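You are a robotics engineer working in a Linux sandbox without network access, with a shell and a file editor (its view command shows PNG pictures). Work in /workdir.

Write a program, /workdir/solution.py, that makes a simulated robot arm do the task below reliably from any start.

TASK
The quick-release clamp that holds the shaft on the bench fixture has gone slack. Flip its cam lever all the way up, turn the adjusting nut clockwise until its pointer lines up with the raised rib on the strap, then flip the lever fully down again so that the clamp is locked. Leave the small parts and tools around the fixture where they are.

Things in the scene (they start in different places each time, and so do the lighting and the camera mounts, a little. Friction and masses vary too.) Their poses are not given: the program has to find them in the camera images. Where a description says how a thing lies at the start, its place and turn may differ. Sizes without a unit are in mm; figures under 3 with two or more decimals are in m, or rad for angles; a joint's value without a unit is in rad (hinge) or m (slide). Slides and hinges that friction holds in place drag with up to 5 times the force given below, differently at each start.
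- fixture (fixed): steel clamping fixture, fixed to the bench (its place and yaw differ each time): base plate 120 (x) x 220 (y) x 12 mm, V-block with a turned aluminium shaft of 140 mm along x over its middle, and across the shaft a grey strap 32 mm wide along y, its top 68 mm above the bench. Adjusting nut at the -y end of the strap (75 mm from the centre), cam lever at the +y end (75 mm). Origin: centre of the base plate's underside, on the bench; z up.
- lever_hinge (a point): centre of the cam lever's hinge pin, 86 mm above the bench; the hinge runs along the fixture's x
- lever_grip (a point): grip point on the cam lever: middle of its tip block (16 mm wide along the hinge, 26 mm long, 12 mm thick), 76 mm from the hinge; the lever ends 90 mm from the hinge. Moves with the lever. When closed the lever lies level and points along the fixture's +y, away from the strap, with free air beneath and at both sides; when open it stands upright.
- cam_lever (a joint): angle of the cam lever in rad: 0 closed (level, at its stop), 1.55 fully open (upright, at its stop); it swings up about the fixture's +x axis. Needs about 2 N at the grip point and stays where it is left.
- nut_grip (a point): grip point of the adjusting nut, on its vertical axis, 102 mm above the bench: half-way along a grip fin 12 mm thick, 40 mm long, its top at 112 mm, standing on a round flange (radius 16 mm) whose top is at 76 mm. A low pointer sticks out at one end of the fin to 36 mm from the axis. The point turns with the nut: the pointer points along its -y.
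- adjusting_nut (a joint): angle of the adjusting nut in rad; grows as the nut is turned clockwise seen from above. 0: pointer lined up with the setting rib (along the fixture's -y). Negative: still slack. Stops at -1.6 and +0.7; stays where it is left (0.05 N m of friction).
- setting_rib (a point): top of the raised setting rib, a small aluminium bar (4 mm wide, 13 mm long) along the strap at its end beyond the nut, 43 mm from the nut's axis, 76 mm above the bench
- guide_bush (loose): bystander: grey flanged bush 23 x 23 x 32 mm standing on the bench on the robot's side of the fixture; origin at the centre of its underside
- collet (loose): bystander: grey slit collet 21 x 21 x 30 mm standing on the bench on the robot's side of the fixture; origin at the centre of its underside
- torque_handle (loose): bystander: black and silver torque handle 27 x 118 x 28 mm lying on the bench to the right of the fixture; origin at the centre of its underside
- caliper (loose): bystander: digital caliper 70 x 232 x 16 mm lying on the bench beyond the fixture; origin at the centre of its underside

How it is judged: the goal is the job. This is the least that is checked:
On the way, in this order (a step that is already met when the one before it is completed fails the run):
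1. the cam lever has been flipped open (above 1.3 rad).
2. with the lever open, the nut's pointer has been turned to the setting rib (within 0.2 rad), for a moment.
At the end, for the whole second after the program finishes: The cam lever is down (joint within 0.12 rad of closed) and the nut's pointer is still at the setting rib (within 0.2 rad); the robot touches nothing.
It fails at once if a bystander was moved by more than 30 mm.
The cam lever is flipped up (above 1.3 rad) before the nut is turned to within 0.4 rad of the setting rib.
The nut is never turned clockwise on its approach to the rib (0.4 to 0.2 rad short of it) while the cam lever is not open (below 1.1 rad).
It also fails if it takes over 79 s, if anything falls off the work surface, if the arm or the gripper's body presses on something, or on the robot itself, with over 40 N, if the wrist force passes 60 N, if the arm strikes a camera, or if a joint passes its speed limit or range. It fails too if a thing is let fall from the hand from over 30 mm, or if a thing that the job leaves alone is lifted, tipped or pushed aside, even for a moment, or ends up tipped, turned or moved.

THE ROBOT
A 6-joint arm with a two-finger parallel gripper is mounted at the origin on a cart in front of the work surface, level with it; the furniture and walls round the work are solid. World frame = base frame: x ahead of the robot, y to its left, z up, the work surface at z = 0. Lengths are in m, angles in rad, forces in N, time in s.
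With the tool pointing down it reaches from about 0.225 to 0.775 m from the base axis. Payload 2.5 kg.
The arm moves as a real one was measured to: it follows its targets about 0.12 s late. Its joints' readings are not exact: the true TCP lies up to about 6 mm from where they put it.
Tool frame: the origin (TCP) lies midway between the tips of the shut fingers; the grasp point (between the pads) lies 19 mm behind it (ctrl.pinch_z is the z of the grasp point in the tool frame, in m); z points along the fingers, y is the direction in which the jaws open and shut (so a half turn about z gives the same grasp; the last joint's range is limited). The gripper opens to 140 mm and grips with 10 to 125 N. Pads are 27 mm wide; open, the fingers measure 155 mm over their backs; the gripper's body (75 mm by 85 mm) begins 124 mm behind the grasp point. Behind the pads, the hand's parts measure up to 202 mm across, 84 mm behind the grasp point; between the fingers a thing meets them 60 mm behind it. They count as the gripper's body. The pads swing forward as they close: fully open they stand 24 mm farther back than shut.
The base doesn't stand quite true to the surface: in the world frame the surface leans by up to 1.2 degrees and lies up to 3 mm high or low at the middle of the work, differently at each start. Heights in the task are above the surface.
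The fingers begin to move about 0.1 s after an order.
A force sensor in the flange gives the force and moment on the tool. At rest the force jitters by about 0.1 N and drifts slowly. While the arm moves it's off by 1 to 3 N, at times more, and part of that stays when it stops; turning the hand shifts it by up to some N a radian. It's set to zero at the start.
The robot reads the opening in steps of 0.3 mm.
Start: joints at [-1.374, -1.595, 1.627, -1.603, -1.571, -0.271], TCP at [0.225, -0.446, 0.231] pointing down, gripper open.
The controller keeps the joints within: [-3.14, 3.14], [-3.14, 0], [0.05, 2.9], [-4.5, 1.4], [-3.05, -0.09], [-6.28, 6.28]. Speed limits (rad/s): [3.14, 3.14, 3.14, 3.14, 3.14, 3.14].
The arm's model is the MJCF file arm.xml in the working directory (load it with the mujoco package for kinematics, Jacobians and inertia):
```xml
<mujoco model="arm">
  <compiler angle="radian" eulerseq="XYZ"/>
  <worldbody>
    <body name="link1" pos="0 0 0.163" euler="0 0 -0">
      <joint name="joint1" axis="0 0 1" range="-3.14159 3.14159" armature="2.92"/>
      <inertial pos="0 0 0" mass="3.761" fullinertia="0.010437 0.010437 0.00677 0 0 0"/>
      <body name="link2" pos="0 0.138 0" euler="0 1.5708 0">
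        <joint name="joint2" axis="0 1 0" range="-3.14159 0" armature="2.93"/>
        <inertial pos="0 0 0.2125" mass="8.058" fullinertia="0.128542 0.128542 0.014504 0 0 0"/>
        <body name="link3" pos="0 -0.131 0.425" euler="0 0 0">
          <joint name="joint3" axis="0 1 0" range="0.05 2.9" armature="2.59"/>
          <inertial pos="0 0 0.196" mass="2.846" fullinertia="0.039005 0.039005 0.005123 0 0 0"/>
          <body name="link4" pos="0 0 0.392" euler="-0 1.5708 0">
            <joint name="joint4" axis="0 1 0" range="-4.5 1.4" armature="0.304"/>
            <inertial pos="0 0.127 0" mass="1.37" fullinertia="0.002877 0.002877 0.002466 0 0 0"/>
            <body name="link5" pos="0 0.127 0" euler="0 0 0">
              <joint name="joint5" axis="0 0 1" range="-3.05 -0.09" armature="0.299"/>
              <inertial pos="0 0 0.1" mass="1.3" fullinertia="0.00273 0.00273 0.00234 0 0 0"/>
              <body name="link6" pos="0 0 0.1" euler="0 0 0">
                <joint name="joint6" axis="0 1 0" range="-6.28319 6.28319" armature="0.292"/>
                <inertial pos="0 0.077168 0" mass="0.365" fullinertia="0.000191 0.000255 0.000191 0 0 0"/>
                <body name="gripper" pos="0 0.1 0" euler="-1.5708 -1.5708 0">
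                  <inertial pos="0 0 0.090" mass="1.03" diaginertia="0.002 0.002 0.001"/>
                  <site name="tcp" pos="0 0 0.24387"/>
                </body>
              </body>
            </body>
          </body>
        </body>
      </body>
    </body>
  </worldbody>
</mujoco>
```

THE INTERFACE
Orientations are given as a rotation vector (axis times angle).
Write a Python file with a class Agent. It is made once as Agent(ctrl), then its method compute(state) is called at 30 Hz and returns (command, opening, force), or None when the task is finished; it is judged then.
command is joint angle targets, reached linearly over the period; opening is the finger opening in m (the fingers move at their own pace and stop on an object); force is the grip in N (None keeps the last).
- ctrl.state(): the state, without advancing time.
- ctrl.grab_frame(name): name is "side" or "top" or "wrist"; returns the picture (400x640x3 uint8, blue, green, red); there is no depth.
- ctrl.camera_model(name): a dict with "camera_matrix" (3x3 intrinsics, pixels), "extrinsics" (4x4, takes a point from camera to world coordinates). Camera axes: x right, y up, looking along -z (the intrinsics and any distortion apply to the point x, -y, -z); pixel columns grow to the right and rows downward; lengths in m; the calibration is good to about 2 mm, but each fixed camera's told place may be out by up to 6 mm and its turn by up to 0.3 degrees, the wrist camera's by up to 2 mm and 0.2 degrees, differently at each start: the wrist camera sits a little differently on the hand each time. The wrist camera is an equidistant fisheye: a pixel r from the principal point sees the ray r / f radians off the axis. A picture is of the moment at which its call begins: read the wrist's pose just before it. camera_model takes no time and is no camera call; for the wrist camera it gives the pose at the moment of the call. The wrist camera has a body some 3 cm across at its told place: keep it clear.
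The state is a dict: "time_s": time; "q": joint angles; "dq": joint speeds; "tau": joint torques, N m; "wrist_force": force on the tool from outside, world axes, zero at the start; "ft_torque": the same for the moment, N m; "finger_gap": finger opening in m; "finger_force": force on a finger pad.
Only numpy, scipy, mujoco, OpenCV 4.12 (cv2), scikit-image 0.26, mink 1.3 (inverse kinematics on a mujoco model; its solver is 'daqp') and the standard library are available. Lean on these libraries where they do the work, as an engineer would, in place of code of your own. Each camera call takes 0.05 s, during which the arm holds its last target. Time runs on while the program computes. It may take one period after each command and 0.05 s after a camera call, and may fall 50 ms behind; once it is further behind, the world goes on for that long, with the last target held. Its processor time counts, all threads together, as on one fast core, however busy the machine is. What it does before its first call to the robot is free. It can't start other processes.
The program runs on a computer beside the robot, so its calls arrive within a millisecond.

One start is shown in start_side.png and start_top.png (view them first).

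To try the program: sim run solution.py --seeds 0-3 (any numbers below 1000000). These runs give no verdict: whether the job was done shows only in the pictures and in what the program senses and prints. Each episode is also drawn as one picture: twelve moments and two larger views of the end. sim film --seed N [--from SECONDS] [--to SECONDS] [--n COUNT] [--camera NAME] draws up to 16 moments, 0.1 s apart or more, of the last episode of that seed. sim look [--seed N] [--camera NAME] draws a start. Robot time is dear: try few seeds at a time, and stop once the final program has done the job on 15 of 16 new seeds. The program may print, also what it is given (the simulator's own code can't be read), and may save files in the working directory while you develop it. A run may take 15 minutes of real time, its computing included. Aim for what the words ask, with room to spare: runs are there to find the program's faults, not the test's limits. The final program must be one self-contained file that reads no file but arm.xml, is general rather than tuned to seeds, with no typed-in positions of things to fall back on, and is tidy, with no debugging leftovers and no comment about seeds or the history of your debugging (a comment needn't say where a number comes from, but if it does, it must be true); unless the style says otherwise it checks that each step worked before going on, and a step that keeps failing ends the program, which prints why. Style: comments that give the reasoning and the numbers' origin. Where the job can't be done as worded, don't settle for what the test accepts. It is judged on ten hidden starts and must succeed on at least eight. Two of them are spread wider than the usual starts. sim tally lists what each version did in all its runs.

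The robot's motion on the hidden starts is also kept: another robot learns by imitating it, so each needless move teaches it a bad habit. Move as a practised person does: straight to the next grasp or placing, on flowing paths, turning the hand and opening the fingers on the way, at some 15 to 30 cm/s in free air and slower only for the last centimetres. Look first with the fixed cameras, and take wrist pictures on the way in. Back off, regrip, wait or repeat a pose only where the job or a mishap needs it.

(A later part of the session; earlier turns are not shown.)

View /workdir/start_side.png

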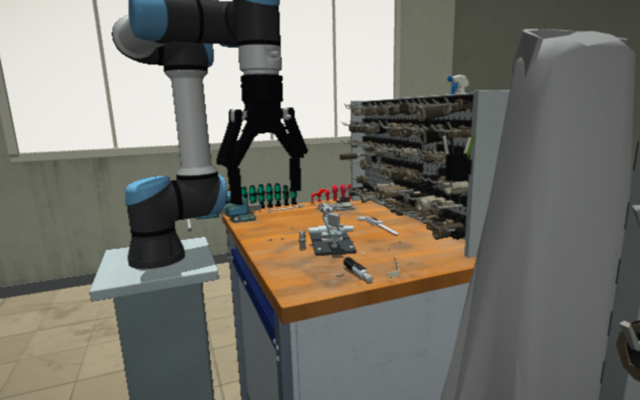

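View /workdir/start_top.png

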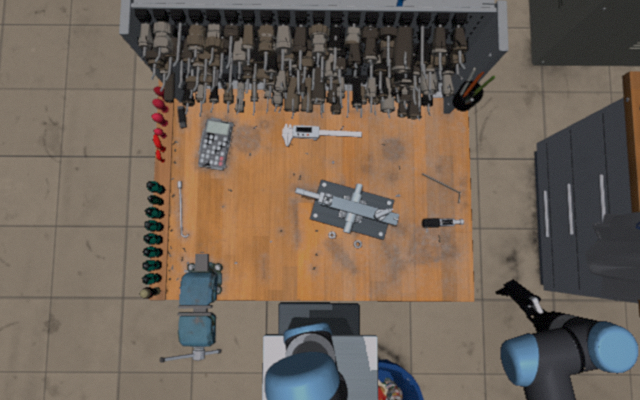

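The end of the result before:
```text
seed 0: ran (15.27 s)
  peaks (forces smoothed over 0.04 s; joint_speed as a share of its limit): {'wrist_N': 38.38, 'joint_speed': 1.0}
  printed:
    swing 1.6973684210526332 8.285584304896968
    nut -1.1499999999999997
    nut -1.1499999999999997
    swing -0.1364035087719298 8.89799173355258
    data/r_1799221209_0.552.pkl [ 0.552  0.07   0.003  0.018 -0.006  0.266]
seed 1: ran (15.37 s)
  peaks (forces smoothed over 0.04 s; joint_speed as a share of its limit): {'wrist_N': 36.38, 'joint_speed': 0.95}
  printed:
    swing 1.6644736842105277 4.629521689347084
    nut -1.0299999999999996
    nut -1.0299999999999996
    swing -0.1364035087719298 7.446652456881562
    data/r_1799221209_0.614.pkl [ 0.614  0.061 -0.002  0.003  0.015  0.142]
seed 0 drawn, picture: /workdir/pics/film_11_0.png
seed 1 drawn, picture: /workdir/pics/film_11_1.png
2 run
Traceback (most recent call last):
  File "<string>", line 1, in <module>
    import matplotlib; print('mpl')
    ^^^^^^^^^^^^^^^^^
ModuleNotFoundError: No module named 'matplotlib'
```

```bash
cd /workdir; cat > dev/l.py <<'E'
import pickle,sys,numpy as np
L,P=pickle.load(open(sys.argv[1],'rb')); a,b,k=map(float,sys.argv[2:5])
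print('t | cmd xyz yaw | act xyz | F | gap ff | give | Tz | dqmax')
for r in L[(L[:,0]>=a)&(L[:,0]<=b)][::int(k)]:
    print('%.2f | %.0f %.0f %.0f %.2f | %.1f %.1f %.1f | %.1f %.1f %.1f | %.1f %.0f | %.1f %.1f | %.2f | %.2f j%d'%(r[0],*r[1:4]*1e3,r[4],*r[5:8]*1e3,*r[8:11],r[11]*1e3,r[12],*r[13:15]*1e3,r[16],abs(r[18:24]).max(),abs(r[18:24]).argmax()+1))
print([round(p[0],2) for p in P])
E
python dev/l.py data/r_*0.552.pkl 0 20 2
```

View /workdir/pics/film_11_0.png

```text
t | cmd xyz yaw | act xyz | F | gap ff | give | Tz | dqmax
0.00 | -451 -415 250 0.21 | -450.8 -415.0 250.4 | 0.0 0.0 0.0 | 139.9 0 | 0.0 0.0 | 0.00 | 0.00 j3
0.12 | -449 -413 250 0.21 | -450.7 -415.0 250.4 | -0.0 -0.2 -0.0 | 139.9 0 | 0.0 0.0 | -0.01 | 0.01 j1
0.18 | -445 -409 250 0.21 | -450.2 -414.5 250.4 | -0.5 -0.0 0.1 | 134.1 0 | 0.0 0.0 | -0.00 | 0.04 j6
0.25 | -439 -404 250 0.21 | -448.3 -412.7 250.4 | -0.7 -0.7 -0.6 | 117.7 0 | 0.0 0.0 | -0.01 | 0.08 j6
0.32 | -431 -397 250 0.21 | -444.6 -409.3 250.3 | -1.0 -0.6 0.3 | 101.0 0 | 0.0 0.0 | -0.00 | 0.14 j6
0.38 | -421 -388 250 0.21 | -439.0 -404.2 250.3 | -1.5 -0.4 0.4 | 84.3 0 | 0.0 0.0 | -0.01 | 0.21 j6
0.45 | -410 -377 250 0.20 | -431.5 -397.3 250.3 | -0.6 -0.7 0.4 | 67.6 0 | 0.0 0.0 | -0.00 | 0.28 j6
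0.52 | -396 -364 250 0.20 | -422.1 -388.5 250.3 | -0.7 -0.5 -0.8 | 50.9 0 | 0.0 0.0 | -0.00 | 0.37 j6
0.58 | -382 -350 250 0.19 | -410.7 -378.0 250.2 | -2.3 0.0 -0.9 | 42.1 0 | 0.0 0.0 | 0.00 | 0.46 j6
0.65 | -368 -336 250 0.19 | -397.7 -365.7 250.1 | -0.5 0.8 0.2 | 41.9 0 | 0.0 0.0 | -0.00 | 0.55 j6
0.72 | -353 -322 249 0.18 | -383.7 -352.4 250.0 | -1.1 -0.5 -0.4 | 41.9 0 | 0.0 0.0 | 0.01 | 0.60 j6
0.78 | -339 -308 249 0.17 | -369.5 -338.7 249.7 | -1.3 0.4 0.2 | 41.9 0 | 0.0 0.0 | 0.01 | 0.65 j6
0.85 | -325 -294 249 0.16 | -355.3 -324.8 249.4 | -0.0 -1.3 0.2 | 41.9 0 | 0.0 0.0 | -0.00 | 0.69 j6
0.92 | -311 -280 248 0.15 | -341.1 -310.8 249.1 | -0.4 -0.6 -1.2 | 41.9 0 | 0.0 0.0 | -0.01 | 0.72 j6
0.98 | -297 -266 247 0.14 | -326.9 -296.7 248.6 | -0.7 -0.6 -1.0 | 41.9 0 | 0.0 0.0 | -0.01 | 0.75 j6
1.05 | -283 -251 247 0.13 | -312.9 -282.6 248.1 | 0.0 -0.1 0.0 | 41.9 0 | 0.0 0.0 | 0.00 | 0.78 j6
1.12 | -269 -237 246 0.12 | -299.0 -268.3 247.6 | -0.5 0.6 -0.1 | 41.9 0 | 0.0 0.0 | -0.00 | 0.81 j6
1.18 | -256 -222 245 0.11 | -285.1 -254.0 246.9 | 0.4 -0.6 -0.1 | 41.9 0 | 0.0 0.0 | 0.01 | 0.83 j6
1.25 | -242 -208 244 0.10 | -271.4 -239.6 246.2 | -0.2 -0.3 0.1 | 41.9 0 | 0.0 0.0 | -0.00 | 0.85 j6
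1.32 | -229 -193 243 0.09 | -257.7 -225.1 245.4 | -0.9 0.1 -0.8 | 41.9 0 | 0.0 0.0 | 0.01 | 0.86 j6
1.38 | -216 -178 242 0.08 | -244.2 -210.4 244.5 | 1.3 0.9 -0.1 | 41.9 0 | 0.0 0.0 | -0.00 | 0.87 j6
1.45 | -202 -163 241 0.07 | -230.8 -195.7 243.5 | -0.1 -1.4 -0.3 | 41.9 0 | 0.0 0.0 | 0.00 | 0.88 j6
1.52 | -189 -148 240 0.05 | -217.4 -180.9 242.4 | 1.0 0.4 -0.2 | 41.9 0 | 0.0 0.0 | -0.00 | 0.88 j6
1.58 | -176 -133 238 0.05 | -204.3 -166.0 241.2 | 0.8 0.3 0.3 | 41.9 0 | 0.0 0.0 | 0.00 | 0.88 j6
1.65 | -164 -118 237 0.04 | -191.2 -151.0 239.9 | 1.1 0.4 0.6 | 41.9 0 | 0.0 0.0 | -0.00 | 0.87 j6
1.72 | -151 -102 235 0.03 | -178.3 -135.8 238.4 | 1.5 0.7 -0.3 | 41.9 0 | 0.0 0.0 | -0.01 | 0.86 j6
1.78 | -139 -87 233 0.02 | -165.5 -120.6 236.8 | -1.0 0.5 -0.3 | 41.9 0 | 0.0 0.0 | -0.00 | 0.84 j6
1.85 | -126 -71 231 0.01 | -152.9 -105.2 235.0 | 1.4 -0.9 -0.5 | 41.9 0 | 0.0 0.0 | -0.01 | 0.82 j6
1.92 | -114 -55 228 0.01 | -140.5 -89.8 233.1 | 1.6 -0.8 0.4 | 41.9 0 | 0.0 0.0 | -0.01 | 0.80 j6
1.98 | -103 -40 226 0.00 | -128.3 -74.1 230.9 | 0.6 -1.0 -0.1 | 41.9 0 | 0.0 0.0 | -0.00 | 0.77 j6
2.05 | -91 -24 223 0.00 | -116.3 -58.4 228.6 | 1.9 -0.9 0.1 | 41.9 0 | 0.0 0.0 | -0.01 | 0.74 j6
2.12 | -80 -7 219 0.00 | -104.5 -42.5 226.0 | -0.1 -0.7 0.9 | 41.9 0 | 0.0 0.0 | -0.01 | 0.71 j6
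2.18 | -69 9 216 0.00 | -92.9 -26.5 223.0 | -0.1 -0.1 -0.2 | 41.9 0 | 0.0 0.0 | -0.01 | 0.68 j6
2.25 | -58 25 211 0.00 | -81.6 -10.4 219.8 | 1.0 -0.8 0.9 | 41.9 0 | 0.0 0.0 | -0.01 | 0.64 j6
2.32 | -48 42 207 0.00 | -70.7 5.9 216.1 | 0.7 0.5 1.3 | 41.9 0 | 0.0 0.0 | -0.00 | 0.61 j6
2.38 | -39 58 201 0.00 | -60.1 22.3 212.0 | 0.2 -0.9 -0.6 | 41.9 0 | 0.0 0.0 | 0.01 | 0.60 j1
2.50 | -30 75 195 0.00 | -42.1 48.8 202.5 | 1.4 1.3 -1.2 | 41.9 0 | 0.0 0.0 | -0.00 | 0.36 j1
2.57 | -22 91 188 0.00 | -35.3 59.5 198.4 | 0.6 -2.0 0.8 | 41.9 0 | 0.0 0.0 | 0.00 | 0.39 j1
2.63 | -15 105 179 0.00 | -28.3 73.1 193.6 | 0.7 -1.2 0.5 | 41.9 0 | 0.0 0.0 | -0.00 | 0.46 j1
2.70 | -10 118 170 0.00 | -21.4 87.9 187.3 | 1.0 0.3 -0.5 | 41.9 0 | 0.0 0.0 | -0.00 | 0.46 j1
2.77 | -6 129 160 0.00 | -15.2 102.3 179.9 | 2.2 1.0 -0.7 | 41.9 0 | 0.0 0.0 | -0.00 | 0.42 j1
2.83 | -3 138 150 0.00 | -10.1 115.3 171.3 | 1.6 0.6 0.3 | 41.9 0 | 0.0 0.0 | -0.00 | 0.36 j1
2.90 | -1 144 139 0.00 | -6.2 126.4 161.6 | 1.5 -0.6 0.6 | 41.9 0 | 0.0 0.0 | -0.01 | 0.36 j4
2.97 | -1 147 128 0.00 | -3.3 135.3 151.5 | 1.5 0.6 0.8 | 41.9 0 | 0.0 0.0 | -0.00 | 0.39 j4
3.08 | -0 149 118 0.00 | -1.1 144.4 136.4 | 1.5 0.3 0.8 | 41.9 0 | 0.0 0.0 | 0.00 | 0.29 j4
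3.15 | -0 150 110 0.00 | -0.2 147.0 129.1 | 1.1 -0.3 0.1 | 41.9 0 | 0.0 0.0 | 0.00 | 0.36 j4
3.22 | -0 151 103 0.00 | 0.0 148.9 120.2 | 0.5 -0.8 0.6 | 41.9 0 | 0.0 0.0 | -0.00 | 0.36 j4
3.28 | -0 151 97 0.00 | 0.0 150.0 111.7 | 0.8 -0.4 -0.3 | 41.9 0 | 0.0 0.0 | 0.00 | 0.32 j4
3.35 | -0 151 92 0.00 | -0.0 150.6 104.3 | 0.3 -1.1 0.0 | 41.9 0 | 0.0 0.0 | -0.01 | 0.27 j4
3.42 | -0 151 89 0.00 | -0.0 150.9 98.1 | 0.2 -0.3 -0.1 | 41.9 0 | 0.0 0.0 | 0.01 | 0.22 j4
3.48 | -0 151 87 0.00 | -0.1 151.0 93.2 | 0.8 0.2 -0.2 | 41.9 0 | 0.0 0.0 | 0.00 | 0.17 j4
3.55 | 0 151 86 0.00 | -0.1 151.0 89.7 | 0.8 -0.6 -0.7 | 41.9 0 | 0.0 0.0 | 0.00 | 0.12 j4
3.62 | 0 151 86 0.00 | -0.1 151.0 87.5 | 0.5 -0.6 -0.9 | 41.9 0 | 0.0 0.0 | 0.00 | 0.06 j4
3.68 | 0 151 86 0.00 | -0.1 151.0 86.4 | 0.8 -0.3 -0.2 | 41.9 0 | 0.0 0.0 | 0.00 | 0.03 j4
3.75 | 0 151 86 0.00 | -0.0 151.0 86.1 | 0.8 -0.3 -0.6 | 28.1 0 | 0.0 0.0 | 0.01 | 0.01 j4
3.82 | 0 151 86 0.00 | 0.5 151.0 86.2 | 6.0 -0.3 -2.0 | 15.1 25 | 0.1 0.0 | -0.02 | 0.01 j4
3.88 | 0 151 86 0.00 | 0.5 151.0 86.3 | 5.5 -0.2 -0.3 | 15.1 26 | 0.1 0.0 | -0.02 | 0.00 j5
3.95 | 0 151 88 0.00 | 0.6 151.0 86.3 | 5.4 -0.1 -1.1 | 15.1 26 | 0.2 0.0 | -0.03 | 0.01 j4
4.02 | 0 151 91 0.00 | 0.5 151.0 86.6 | 6.1 0.1 -4.5 | 15.1 25 | 0.3 0.0 | -0.01 | 0.04 j4
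4.08 | 0 150 96 0.00 | 0.5 150.9 88.1 | 7.4 -1.1 -7.1 | 15.1 25 | 0.5 0.0 | 0.01 | 0.10 j4
4.15 | 0 149 103 0.00 | 0.5 150.8 91.2 | 6.7 -0.5 -7.4 | 15.1 25 | 0.6 0.0 | 0.01 | 0.16 j4
4.22 | 0 147 111 0.00 | 0.6 150.3 95.9 | 6.3 -0.3 -6.8 | 15.1 25 | 0.7 0.0 | -0.01 | 0.22 j4
4.28 | 0 143 119 0.00 | 0.6 149.1 102.2 | 4.7 1.4 -7.3 | 15.1 25 | 0.8 0.0 | -0.02 | 0.28 j4
4.35 | 0 139 126 0.00 | 0.6 147.1 109.6 | 3.1 1.8 -7.1 | 15.1 25 | 0.8 0.0 | -0.06 | 0.29 j4
4.42 | 0 134 133 0.00 | 0.6 144.2 117.2 | 1.8 4.2 -5.5 | 15.1 25 | 0.8 0.0 | -0.06 | 0.29 j4
4.48 | 0 129 140 0.00 | 0.6 140.4 124.6 | 1.3 5.2 -5.0 | 15.1 25 | 0.8 0.0 | -0.08 | 0.28 j4
4.55 | 0 122 145 0.00 | 0.6 135.8 131.6 | 1.3 6.4 -4.0 | 15.1 25 | 0.8 0.0 | -0.08 | 0.26 j4
4.62 | 0 116 150 0.00 | 0.6 130.4 138.0 | -0.7 6.8 -2.0 | 15.1 25 | 0.8 0.0 | -0.09 | 0.23 j4
4.68 | 0 108 154 0.00 | 0.6 124.4 143.9 | -2.2 7.4 0.9 | 15.1 26 | 0.8 0.0 | -0.09 | 0.21 j4
4.75 | 0 101 157 0.00 | 0.6 117.8 149.0 | -3.2 9.0 3.7 | 15.1 26 | 0.7 0.0 | -0.08 | 0.19 j6
4.82 | 0 95 159 0.00 | 0.6 110.9 153.3 | -3.9 10.2 6.0 | 15.1 27 | 0.7 0.0 | -0.08 | 0.19 j1
4.88 | 0 90 161 0.00 | 0.6 104.2 156.6 | -4.8 10.2 9.5 | 15.1 27 | 0.5 0.0 | -0.07 | 0.18 j6
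4.95 | 0 86 161 0.00 | 0.6 98.0 159.0 | -5.2 10.4 11.3 | 15.1 28 | 0.4 0.0 | -0.07 | 0.16 j1
5.02 | 0 83 162 0.00 | 0.6 92.6 160.6 | -5.6 9.5 13.2 | 15.1 28 | 0.3 0.0 | -0.05 | 0.13 j6
5.08 | 0 80 162 0.00 | 0.5 88.2 161.7 | -5.6 9.1 14.2 | 15.1 28 | 0.2 0.0 | -0.06 | 0.11 j6
5.15 | 0 79 162 0.00 | 0.5 84.7 162.3 | -6.2 8.6 14.8 | 15.1 28 | 0.0 0.0 | -0.05 | 0.08 j1
5.22 | 0 77 162 0.00 | 0.4 82.2 162.7 | -4.5 7.7 16.1 | 15.1 28 | -0.1 0.0 | -0.05 | 0.06 j6
5.28 | 0 75 162 0.00 | 0.4 80.2 162.9 | -3.5 7.7 15.7 | 15.1 28 | -0.2 0.0 | -0.05 | 0.05 j1
5.35 | 0 74 162 0.00 | 0.4 78.4 163.1 | -3.1 8.0 16.9 | 15.1 29 | -0.2 0.0 | -0.06 | 0.05 j1
5.42 | 0 72 162 0.00 | 0.3 76.6 163.2 | -3.3 7.6 16.8 | 15.1 29 | -0.3 0.0 | -0.05 | 0.05 j1
5.48 | 0 70 162 0.00 | 0.3 74.9 163.2 | -3.2 7.0 17.9 | 15.1 29 | -0.4 0.0 | -0.06 | 0.04 j1
5.55 | 0 69 162 0.00 | 0.3 73.2 163.3 | -2.9 6.9 19.1 | 15.1 29 | -0.4 0.0 | -0.06 | 0.05 j1
5.62 | 0 67 162 0.00 | 0.3 71.5 163.3 | -3.3 6.8 19.6 | 15.1 29 | -0.5 0.0 | -0.05 | 0.05 j1
5.68 | 0 65 161 0.00 | 0.3 69.7 163.2 | -2.8 5.7 20.4 | 15.1 29 | -0.5 0.0 | -0.06 | 0.04 j6
5.75 | 0 65 161 0.00 | 0.3 69.0 163.1 | -3.7 18.1 24.4 | 15.1 30 | -0.6 0.0 | -0.04 | 0.04 j6
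5.82 | 0 65 161 0.00 | 0.3 68.7 163.1 | -3.7 23.5 26.0 | 15.1 30 | -0.6 0.0 | -0.04 | 0.02 j6
5.88 | -1 65 161 0.00 | -0.3 66.3 161.8 | 0.8 -1.3 -0.0 | 29.1 0 | 0.0 0.0 | -0.00 | 0.03 j5
6.00 | -1 63 162 0.00 | -0.3 65.7 161.0 | 1.3 -0.1 0.0 | 41.9 0 | 0.0 0.0 | 0.01 | 0.02 j1
6.07 | -1 57 163 0.00 | -0.4 64.9 161.1 | 1.0 0.7 0.1 | 41.9 0 | 0.0 0.0 | -0.00 | 0.06 j6
6.13 | -0 50 164 0.00 | -0.4 62.3 161.7 | 0.3 0.4 -0.3 | 41.9 0 | 0.0 0.0 | -0.01 | 0.11 j1
6.20 | -0 39 166 0.01 | -0.4 57.4 162.6 | 0.8 0.5 0.1 | 41.9 0 | 0.0 0.0 | 0.01 | 0.17 j6
6.27 | -0 26 167 0.07 | -0.4 50.1 163.8 | -0.2 0.4 -0.3 | 41.9 0 | 0.0 0.0 | -0.01 | 0.34 j6
6.33 | -0 11 169 0.21 | -0.3 40.2 165.4 | -0.1 0.3 0.5 | 41.9 0 | 0.0 0.0 | -0.01 | 0.89 j6
6.40 | -0 -5 171 0.40 | -0.2 27.7 167.1 | -0.0 1.0 -0.8 | 41.9 0 | 0.0 0.0 | -0.02 | 1.79 j6
6.47 | -0 -22 171 0.61 | -0.1 13.0 168.8 | -1.4 0.3 -0.0 | 41.9 0 | 0.0 0.0 | -0.01 | 2.65 j6
6.53 | -0 -37 170 0.81 | 0.0 -2.9 170.2 | -2.9 0.0 0.5 | 41.9 0 | 0.0 0.0 | 0.01 | 3.14 j6
6.60 | -0 -51 167 0.96 | 0.1 -19.0 170.6 | -2.7 -0.1 -0.1 | 41.9 0 | 0.0 0.0 | 0.00 | 3.14 j6
6.67 | -0 -63 161 1.07 | 0.2 -34.4 169.8 | -1.4 -0.4 0.4 | 41.9 0 | 0.0 0.0 | 0.03 | 3.14 j6
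6.78 | -0 -70 151 1.13 | 1.4 -55.1 163.8 | -4.6 -1.6 -0.8 | 41.9 0 | 0.0 0.0 | 0.04 | 1.35 j6
6.85 | -0 -73 141 1.15 | 1.9 -61.5 159.6 | -3.1 -0.1 2.3 | 41.9 0 | 0.0 0.0 | 0.04 | 1.08 j6
6.92 | -0 -74 132 1.15 | 1.6 -67.2 152.1 | -5.5 -0.0 1.2 | 41.9 0 | 0.0 0.0 | 0.04 | 0.66 j6
6.98 | -0 -75 125 1.15 | 1.0 -71.1 143.1 | -4.6 -0.3 0.3 | 41.9 0 | 0.0 0.0 | 0.04 | 0.34 j4
7.05 | -0 -75 118 1.15 | 0.6 -73.2 134.2 | -4.9 -0.8 0.5 | 41.9 0 | 0.0 0.0 | 0.03 | 0.32 j4
7.12 | -0 -75 113 1.15 | 0.3 -74.2 126.4 | -4.7 0.5 0.3 | 41.9 0 | 0.0 0.0 | 0.04 | 0.27 j4
7.18 | -0 -75 109 1.15 | 0.1 -74.7 119.7 | -4.8 0.5 0.1 | 41.9 0 | 0.0 0.0 | 0.04 | 0.23 j4
7.25 | -0 -75 106 1.15 | 0.0 -74.9 114.3 | -4.8 0.1 -1.1 | 41.9 0 | 0.0 0.0 | 0.04 | 0.18 j4
7.32 | -0 -75 105 1.15 | -0.0 -74.9 110.1 | -4.5 -0.1 -0.2 | 41.9 0 | 0.0 0.0 | 0.03 | 0.13 j4
7.38 | 0 -75 105 1.15 | -0.0 -75.0 107.4 | -4.5 -0.2 -0.0 | 41.9 0 | 0.0 0.0 | 0.03 | 0.08 j4
7.45 | 0 -75 105 1.15 | -0.1 -75.0 105.8 | -4.5 -0.1 -0.3 | 41.9 0 | 0.0 0.0 | 0.03 | 0.04 j4
7.52 | 0 -75 105 1.15 | -0.1 -75.0 105.2 | -4.3 -0.1 -0.1 | 36.0 0 | 0.0 0.0 | 0.04 | 0.01 j4
7.58 | 0 -75 105 1.15 | -0.0 -75.0 105.1 | -4.1 -0.0 0.1 | 19.6 0 | 0.0 0.0 | 0.04 | 0.00 j4
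7.65 | 0 -75 105 1.15 | -0.0 -75.1 105.2 | -5.4 0.2 3.4 | 10.9 33 | 0.0 -0.0 | 0.22 | 0.00 j1
7.72 | 0 -75 105 1.15 | -0.0 -75.1 105.1 | -5.3 0.5 2.6 | 10.9 33 | 0.0 -0.0 | 0.22 | 0.00 j6
7.78 | 0 -75 105 1.13 | -0.0 -75.1 105.1 | -5.4 0.6 2.2 | 10.9 33 | 0.0 -0.0 | 0.27 | 0.03 j6
7.85 | 0 -75 105 1.08 | -0.0 -75.0 105.1 | -5.4 0.5 2.7 | 10.9 33 | 0.0 -0.0 | 0.29 | 0.19 j6
7.92 | 0 -75 105 1.02 | 0.0 -75.0 105.1 | -5.2 2.0 3.0 | 10.9 33 | 0.0 -0.0 | 0.30 | 0.45 j6
7.98 | 0 -75 105 0.94 | 0.0 -74.9 105.1 | -5.5 1.6 2.6 | 10.9 33 | 0.0 -0.0 | 0.30 | 0.74 j6
8.05 | 0 -75 105 0.84 | 0.1 -74.8 105.1 | -3.8 3.3 1.9 | 10.9 33 | 0.0 -0.0 | 0.30 | 1.05 j6
8.12 | 0 -75 105 0.74 | 0.2 -74.7 105.1 | -2.9 4.1 2.4 | 10.9 33 | 0.0 -0.0 | 0.30 | 1.28 j6
8.18 | 0 -75 105 0.64 | 0.3 -74.5 105.1 | -0.7 5.4 1.7 | 10.9 33 | 0.0 -0.0 | 0.30 | 1.39 j6
8.25 | 0 -75 105 0.55 | 0.5 -74.4 105.2 | 1.3 5.3 0.9 | 10.9 33 | 0.0 -0.0 | 0.28 | 1.43 j6
8.32 | 0 -75 105 0.45 | 0.6 -74.2 105.2 | 3.4 6.5 0.1 | 10.9 33 | 0.0 -0.0 | 0.29 | 1.45 j6
8.38 | 0 -75 105 0.35 | 0.8 -74.1 105.2 | 5.4 7.5 -0.5 | 10.9 33 | 0.0 -0.0 | 0.28 | 1.45 j6
8.45 | 0 -75 105 0.26 | 1.0 -74.0 105.2 | 8.0 8.0 -1.9 | 10.9 33 | 0.0 -0.0 | 0.28 | 1.45 j6
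8.52 | 0 -75 105 0.17 | 1.2 -73.9 105.2 | 10.7 8.5 -3.7 | 10.9 32 | 0.0 -0.0 | 0.25 | 1.44 j6
8.58 | 0 -75 105 0.10 | 1.4 -73.8 105.2 | 13.9 8.1 -5.7 | 10.9 32 | 0.0 -0.0 | 0.24 | 1.34 j6
8.65 | 0 -75 105 0.05 | 1.5 -73.8 105.2 | 15.7 6.6 -6.7 | 10.9 32 | 0.0 -0.0 | 0.24 | 1.14 j6
8.72 | 0 -75 105 0.02 | 1.7 -73.8 105.2 | 18.2 7.3 -6.4 | 10.9 32 | 0.0 -0.0 | 0.22 | 0.91 j6
8.78 | 0 -75 105 0.00 | 1.8 -73.8 105.2 | 20.2 7.3 -7.7 | 10.9 32 | 0.0 -0.0 | 0.21 | 0.66 j6
8.85 | 0 -75 105 0.00 | 1.9 -73.8 105.2 | 20.0 7.6 -8.5 | 10.9 32 | 0.0 -0.0 | 0.22 | 0.42 j6
8.92 | 0 -75 105 0.00 | 1.9 -73.8 105.2 | 20.5 7.1 -8.2 | 10.9 32 | 0.0 -0.0 | 0.22 | 0.19 j6
8.98 | 0 -75 105 0.00 | 1.9 -73.8 105.2 | 20.4 6.8 -8.1 | 10.9 32 | 0.0 -0.0 | 0.21 | 0.07 j6
9.05 | 0 -75 105 0.00 | 1.9 -73.7 105.2 | 20.4 6.7 -8.5 | 10.9 32 | 0.0 -0.0 | 0.21 | 0.03 j6
9.12 | 0 -75 105 0.00 | 1.2 -73.9 105.1 | 0.1 -0.0 0.3 | 16.7 0 | 0.0 -0.0 | 0.00 | 0.12 j5
9.23 | 0 -74 106 0.00 | -0.9 -75.4 104.9 | 0.7 -0.3 0.2 | 41.6 0 | 0.0 0.0 | -0.01 | 0.00 j6
9.30 | 0 -72 109 0.00 | -1.2 -75.4 105.1 | 0.8 -0.8 -0.2 | 41.9 0 | 0.0 0.0 | -0.00 | 0.03 j6
9.37 | 0 -67 114 0.00 | -1.0 -74.3 106.3 | 1.2 -0.8 -0.8 | 41.9 0 | 0.0 0.0 | -0.00 | 0.08 j4
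9.43 | 0 -60 120 0.00 | -0.7 -71.7 109.1 | 0.7 -0.8 -0.3 | 41.9 0 | 0.0 0.0 | -0.00 | 0.14 j4
9.50 | 0 -51 128 0.00 | -0.5 -67.3 113.6 | 0.5 -0.9 -0.7 | 41.9 0 | 0.0 0.0 | 0.00 | 0.19 j4
9.57 | 0 -39 136 0.00 | -0.3 -60.7 119.6 | 1.0 -1.6 -0.3 | 41.9 0 | 0.0 0.0 | -0.00 | 0.24 j4
9.63 | 0 -24 143 0.00 | -0.1 -51.7 126.7 | 1.5 -2.1 -0.1 | 41.9 0 | 0.0 0.0 | 0.00 | 0.27 j4
9.70 | 0 -10 149 0.00 | 0.1 -40.0 134.3 | 1.1 -1.1 -0.3 | 41.9 0 | 0.0 0.0 | -0.01 | 0.32 j1
9.77 | 0 4 153 0.00 | 0.2 -26.3 141.5 | 0.4 -0.1 0.5 | 41.9 0 | 0.0 0.0 | -0.01 | 0.35 j1
9.83 | 0 17 156 0.00 | 0.3 -12.1 147.5 | 1.0 -0.1 0.6 | 41.9 0 | 0.0 0.0 | -0.01 | 0.36 j1
9.90 | 0 29 158 0.00 | 0.3 1.8 152.1 | 0.2 0.5 -0.1 | 41.9 0 | 0.0 0.0 | -0.00 | 0.34 j1
10.02 | 0 39 160 0.00 | 0.2 22.5 157.1 | 0.3 1.9 -0.3 | 41.9 0 | 0.0 0.0 | -0.01 | 0.20 j1
10.08 | 0 49 161 0.00 | 0.1 30.0 158.3 | 1.2 -0.5 -0.1 | 41.9 0 | 0.0 0.0 | 0.01 | 0.21 j6
10.15 | 0 57 161 0.00 | 0.0 38.5 159.5 | 1.2 0.0 -0.5 | 41.9 0 | 0.0 0.0 | -0.02 | 0.23 j1
10.22 | 0 63 162 0.00 | 0.1 47.1 160.5 | 0.1 -0.1 -0.1 | 41.9 0 | 0.0 0.0 | -0.01 | 0.22 j1
10.28 | 0 68 162 0.00 | 0.1 55.0 161.2 | 0.5 -0.5 -0.1 | 41.9 0 | 0.0 0.0 | 0.00 | 0.19 j1
10.35 | 0 72 162 0.00 | 0.1 61.7 161.6 | 0.5 -0.9 -0.3 | 41.9 0 | 0.0 0.0 | -0.00 | 0.17 j1
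10.42 | 0 75 162 0.00 | 0.0 67.2 161.8 | 0.7 -0.0 0.4 | 41.9 0 | 0.0 0.0 | -0.00 | 0.13 j1
10.48 | 0 76 162 0.00 | 0.0 71.3 161.9 | 1.1 -0.1 0.1 | 41.9 0 | 0.0 0.0 | 0.00 | 0.10 j6
10.55 | 0 77 162 0.00 | 0.0 74.2 162.0 | 0.9 -0.2 0.3 | 41.9 0 | 0.0 0.0 | -0.00 | 0.06 j1
10.62 | 0 77 162 0.00 | 0.0 75.7 162.0 | 0.8 -0.5 0.3 | 41.9 0 | 0.0 0.0 | -0.00 | 0.03 j1
10.68 | 0 77 162 0.00 | 0.0 76.3 162.0 | 1.2 -0.7 0.2 | 36.0 0 | 0.0 0.0 | -0.00 | 0.01 j6
10.75 | 0 77 162 0.00 | -0.0 76.5 162.0 | 0.6 -0.5 0.2 | 19.6 0 | 0.0 0.0 | -0.00 | 0.00 j1
10.82 | 0 77 162 0.00 | 0.9 76.5 162.2 | 10.6 -0.6 -2.4 | 15.1 26 | 0.2 0.0 | -0.06 | 0.00 j5
10.88 | 0 77 162 0.00 | 0.9 76.5 162.2 | 9.8 -0.5 -1.4 | 15.1 26 | 0.4 0.0 | -0.05 | 0.01 j5
10.95 | 0 77 162 0.00 | 1.0 76.5 162.2 | 8.5 -0.6 -0.8 | 15.1 26 | 0.6 0.0 | -0.04 | 0.01 j2
11.02 | 0 77 162 0.00 | 1.0 76.5 162.2 | 7.1 -0.6 -0.0 | 15.1 26 | 0.7 0.0 | -0.03 | 0.01 j3
11.08 | 0 77 162 0.00 | 1.1 76.5 162.2 | 5.8 -0.7 0.6 | 15.1 26 | 0.8 0.0 | -0.03 | 0.01 j4
11.15 | 0 79 162 0.00 | 1.1 76.6 162.2 | 4.7 -1.0 1.1 | 15.1 26 | 0.9 0.0 | -0.03 | 0.00 j5
11.22 | 0 82 162 0.00 | 1.2 76.9 162.2 | 3.6 -2.8 0.8 | 15.1 26 | 1.0 0.0 | -0.01 | 0.03 j6
11.28 | 0 87 161 0.00 | 1.2 78.2 162.1 | 3.9 -6.1 0.1 | 15.1 26 | 1.0 0.0 | 0.02 | 0.07 j6
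11.35 | 0 94 160 0.00 | 1.3 81.1 161.9 | 3.2 -6.6 1.6 | 15.1 26 | 1.0 0.0 | 0.02 | 0.11 j1
11.42 | 0 102 157 0.00 | 1.4 85.8 161.3 | 2.2 -7.6 3.0 | 15.1 27 | 1.0 0.0 | 0.03 | 0.16 j6
11.48 | 0 109 154 0.00 | 1.5 92.2 160.1 | 1.2 -5.9 5.7 | 15.1 27 | 1.0 0.0 | 0.02 | 0.20 j1
11.55 | 0 117 150 0.00 | 1.6 99.7 158.0 | 0.3 -4.6 8.7 | 15.1 27 | 1.0 0.0 | 0.01 | 0.21 j1
11.62 | 0 124 144 0.00 | 1.6 107.4 154.8 | -0.9 -3.6 10.6 | 15.1 28 | 1.0 0.0 | -0.01 | 0.21 j1
11.68 | 0 130 139 0.00 | 1.6 114.9 150.8 | -0.8 -2.2 13.0 | 15.1 28 | 1.0 0.0 | -0.02 | 0.20 j1
11.75 | 0 135 132 0.00 | 1.7 122.0 146.0 | -1.1 -0.4 13.4 | 15.1 28 | 1.0 0.0 | -0.04 | 0.20 j4
11.82 | 0 140 125 0.00 | 1.7 128.6 140.5 | -1.7 2.5 14.1 | 15.1 28 | 1.0 0.0 | -0.05 | 0.23 j4
11.88 | 0 144 118 0.00 | 1.7 134.5 134.2 | -1.4 4.4 13.9 | 15.1 28 | 1.0 0.0 | -0.07 | 0.25 j4
11.95 | 0 147 111 0.00 | 1.7 139.6 127.3 | 0.5 6.4 13.5 | 15.1 29 | 1.0 0.0 | -0.07 | 0.27 j4
12.02 | 0 149 105 0.00 | 1.7 143.9 120.1 | -0.2 8.6 12.5 | 15.1 29 | 1.0 0.0 | -0.08 | 0.27 j4
12.08 | 0 150 99 0.00 | 1.7 147.2 113.2 | 1.2 11.1 12.4 | 15.1 29 | 1.0 0.0 | -0.07 | 0.25 j4
12.15 | 0 150 95 0.00 | 1.7 149.5 107.0 | 2.3 12.0 11.1 | 15.1 29 | 1.0 0.0 | -0.06 | 0.22 j4
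12.22 | 0 151 92 0.00 | 1.6 151.0 101.6 | 1.9 13.5 10.8 | 15.1 29 | 1.0 0.0 | -0.04 | 0.19 j4
12.28 | 0 151 90 0.00 | 1.6 151.9 97.1 | 2.5 14.6 9.5 | 15.1 29 | 1.0 0.0 | -0.04 | 0.15 j4
12.35 | 0 151 88 0.00 | 1.6 152.5 93.7 | 3.3 15.3 9.1 | 15.1 29 | 1.0 0.0 | -0.02 | 0.11 j4
12.42 | 0 151 86 0.00 | 1.7 152.8 91.3 | 2.8 16.0 8.4 | 15.1 29 | 1.0 0.0 | -0.03 | 0.09 j4
12.48 | 0 151 85 0.00 | 1.7 152.9 89.3 | 3.6 16.1 8.8 | 15.1 29 | 1.0 0.0 | -0.03 | 0.07 j4
12.55 | 0 151 83 0.00 | 1.7 153.0 87.5 | 3.4 16.7 8.6 | 15.1 29 | 1.1 0.0 | -0.04 | 0.07 j4
12.62 | 0 151 81 0.00 | 1.7 153.1 85.8 | 3.2 17.1 8.2 | 15.1 29 | 1.1 0.0 | -0.03 | 0.06 j4
12.68 | 0 151 80 0.00 | 1.7 153.1 84.1 | 3.0 17.2 7.4 | 15.1 29 | 1.1 0.0 | -0.03 | 0.06 j4
12.75 | 0 151 78 0.00 | 1.7 153.1 82.4 | 2.8 17.8 7.7 | 15.1 29 | 1.1 0.0 | -0.01 | 0.06 j4
12.82 | 0 150 76 0.00 | 1.7 153.0 80.7 | 3.3 17.9 6.7 | 15.1 29 | 1.1 0.0 | -0.02 | 0.06 j4
12.88 | 0 150 76 0.00 | 1.7 152.9 79.1 | 1.2 18.8 16.0 | 15.1 30 | 1.1 0.0 | -0.05 | 0.06 j4
12.95 | 0 150 76 0.00 | 2.0 152.9 78.3 | -7.7 19.4 33.3 | 15.1 32 | 1.1 0.0 | -0.13 | 0.04 j4
13.02 | 0 150 76 0.00 | 1.8 151.7 77.6 | 0.9 -2.4 -1.3 | 21.2 0 | 1.1 0.0 | 0.00 | 0.10 j5
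13.08 | 1 150 77 0.00 | 1.1 150.6 76.1 | 1.3 -0.4 0.3 | 37.6 0 | 0.0 0.0 | 0.00 | 0.01 j2
13.15 | 1 150 81 0.00 | 1.0 150.4 76.0 | 1.2 -0.4 -0.3 | 41.9 0 | 0.0 0.0 | 0.01 | 0.02 j4
13.22 | 1 150 87 0.00 | 1.0 150.3 77.3 | 0.7 -0.4 -0.5 | 41.9 0 | 0.0 0.0 | 0.00 | 0.10 j4
13.28 | 1 150 96 0.00 | 0.9 150.3 80.8 | 0.5 -0.7 -1.3 | 41.9 0 | 0.0 0.0 | -0.01 | 0.18 j4
13.35 | 1 150 106 0.00 | 0.8 150.3 86.6 | 1.3 -0.5 -0.6 | 41.9 0 | 0.0 0.0 | 0.00 | 0.27 j4
13.42 | 0 150 115 0.00 | 0.7 150.3 94.8 | 1.2 0.3 -0.5 | 41.9 0 | 0.0 0.0 | 0.01 | 0.35 j4
13.48 | 0 150 123 0.00 | 0.7 150.3 104.2 | 0.1 0.4 -0.1 | 41.9 0 | 0.0 0.0 | -0.00 | 0.36 j4
13.55 | 0 150 130 0.00 | 0.7 150.3 113.4 | 0.7 0.1 -0.1 | 41.9 0 | 0.0 0.0 | 0.00 | 0.33 j4
13.62 | 0 150 136 0.00 | 0.6 150.3 121.6 | 0.5 -0.0 -0.8 | 41.9 0 | 0.0 0.0 | -0.00 | 0.29 j4
13.68 | 0 150 140 0.00 | 0.4 150.3 128.6 | 1.3 -0.3 0.3 | 41.9 0 | 0.0 0.0 | 0.00 | 0.25 j4
13.75 | 0 150 143 0.00 | 0.3 150.3 134.4 | 0.8 -0.1 0.3 | 41.9 0 | 0.0 0.0 | 0.01 | 0.20 j4
13.82 | 0 150 145 0.00 | 0.2 150.3 138.9 | 0.3 -0.8 0.0 | 41.9 0 | 0.0 0.0 | 0.00 | 0.15 j4
13.88 | 0 150 146 0.00 | 0.2 150.3 142.3 | 0.4 -0.2 -0.0 | 41.9 0 | 0.0 0.0 | -0.00 | 0.10 j4
[2.42, 2.97, 5.88, 6.7, 9.15, 9.93, 13.92]
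```

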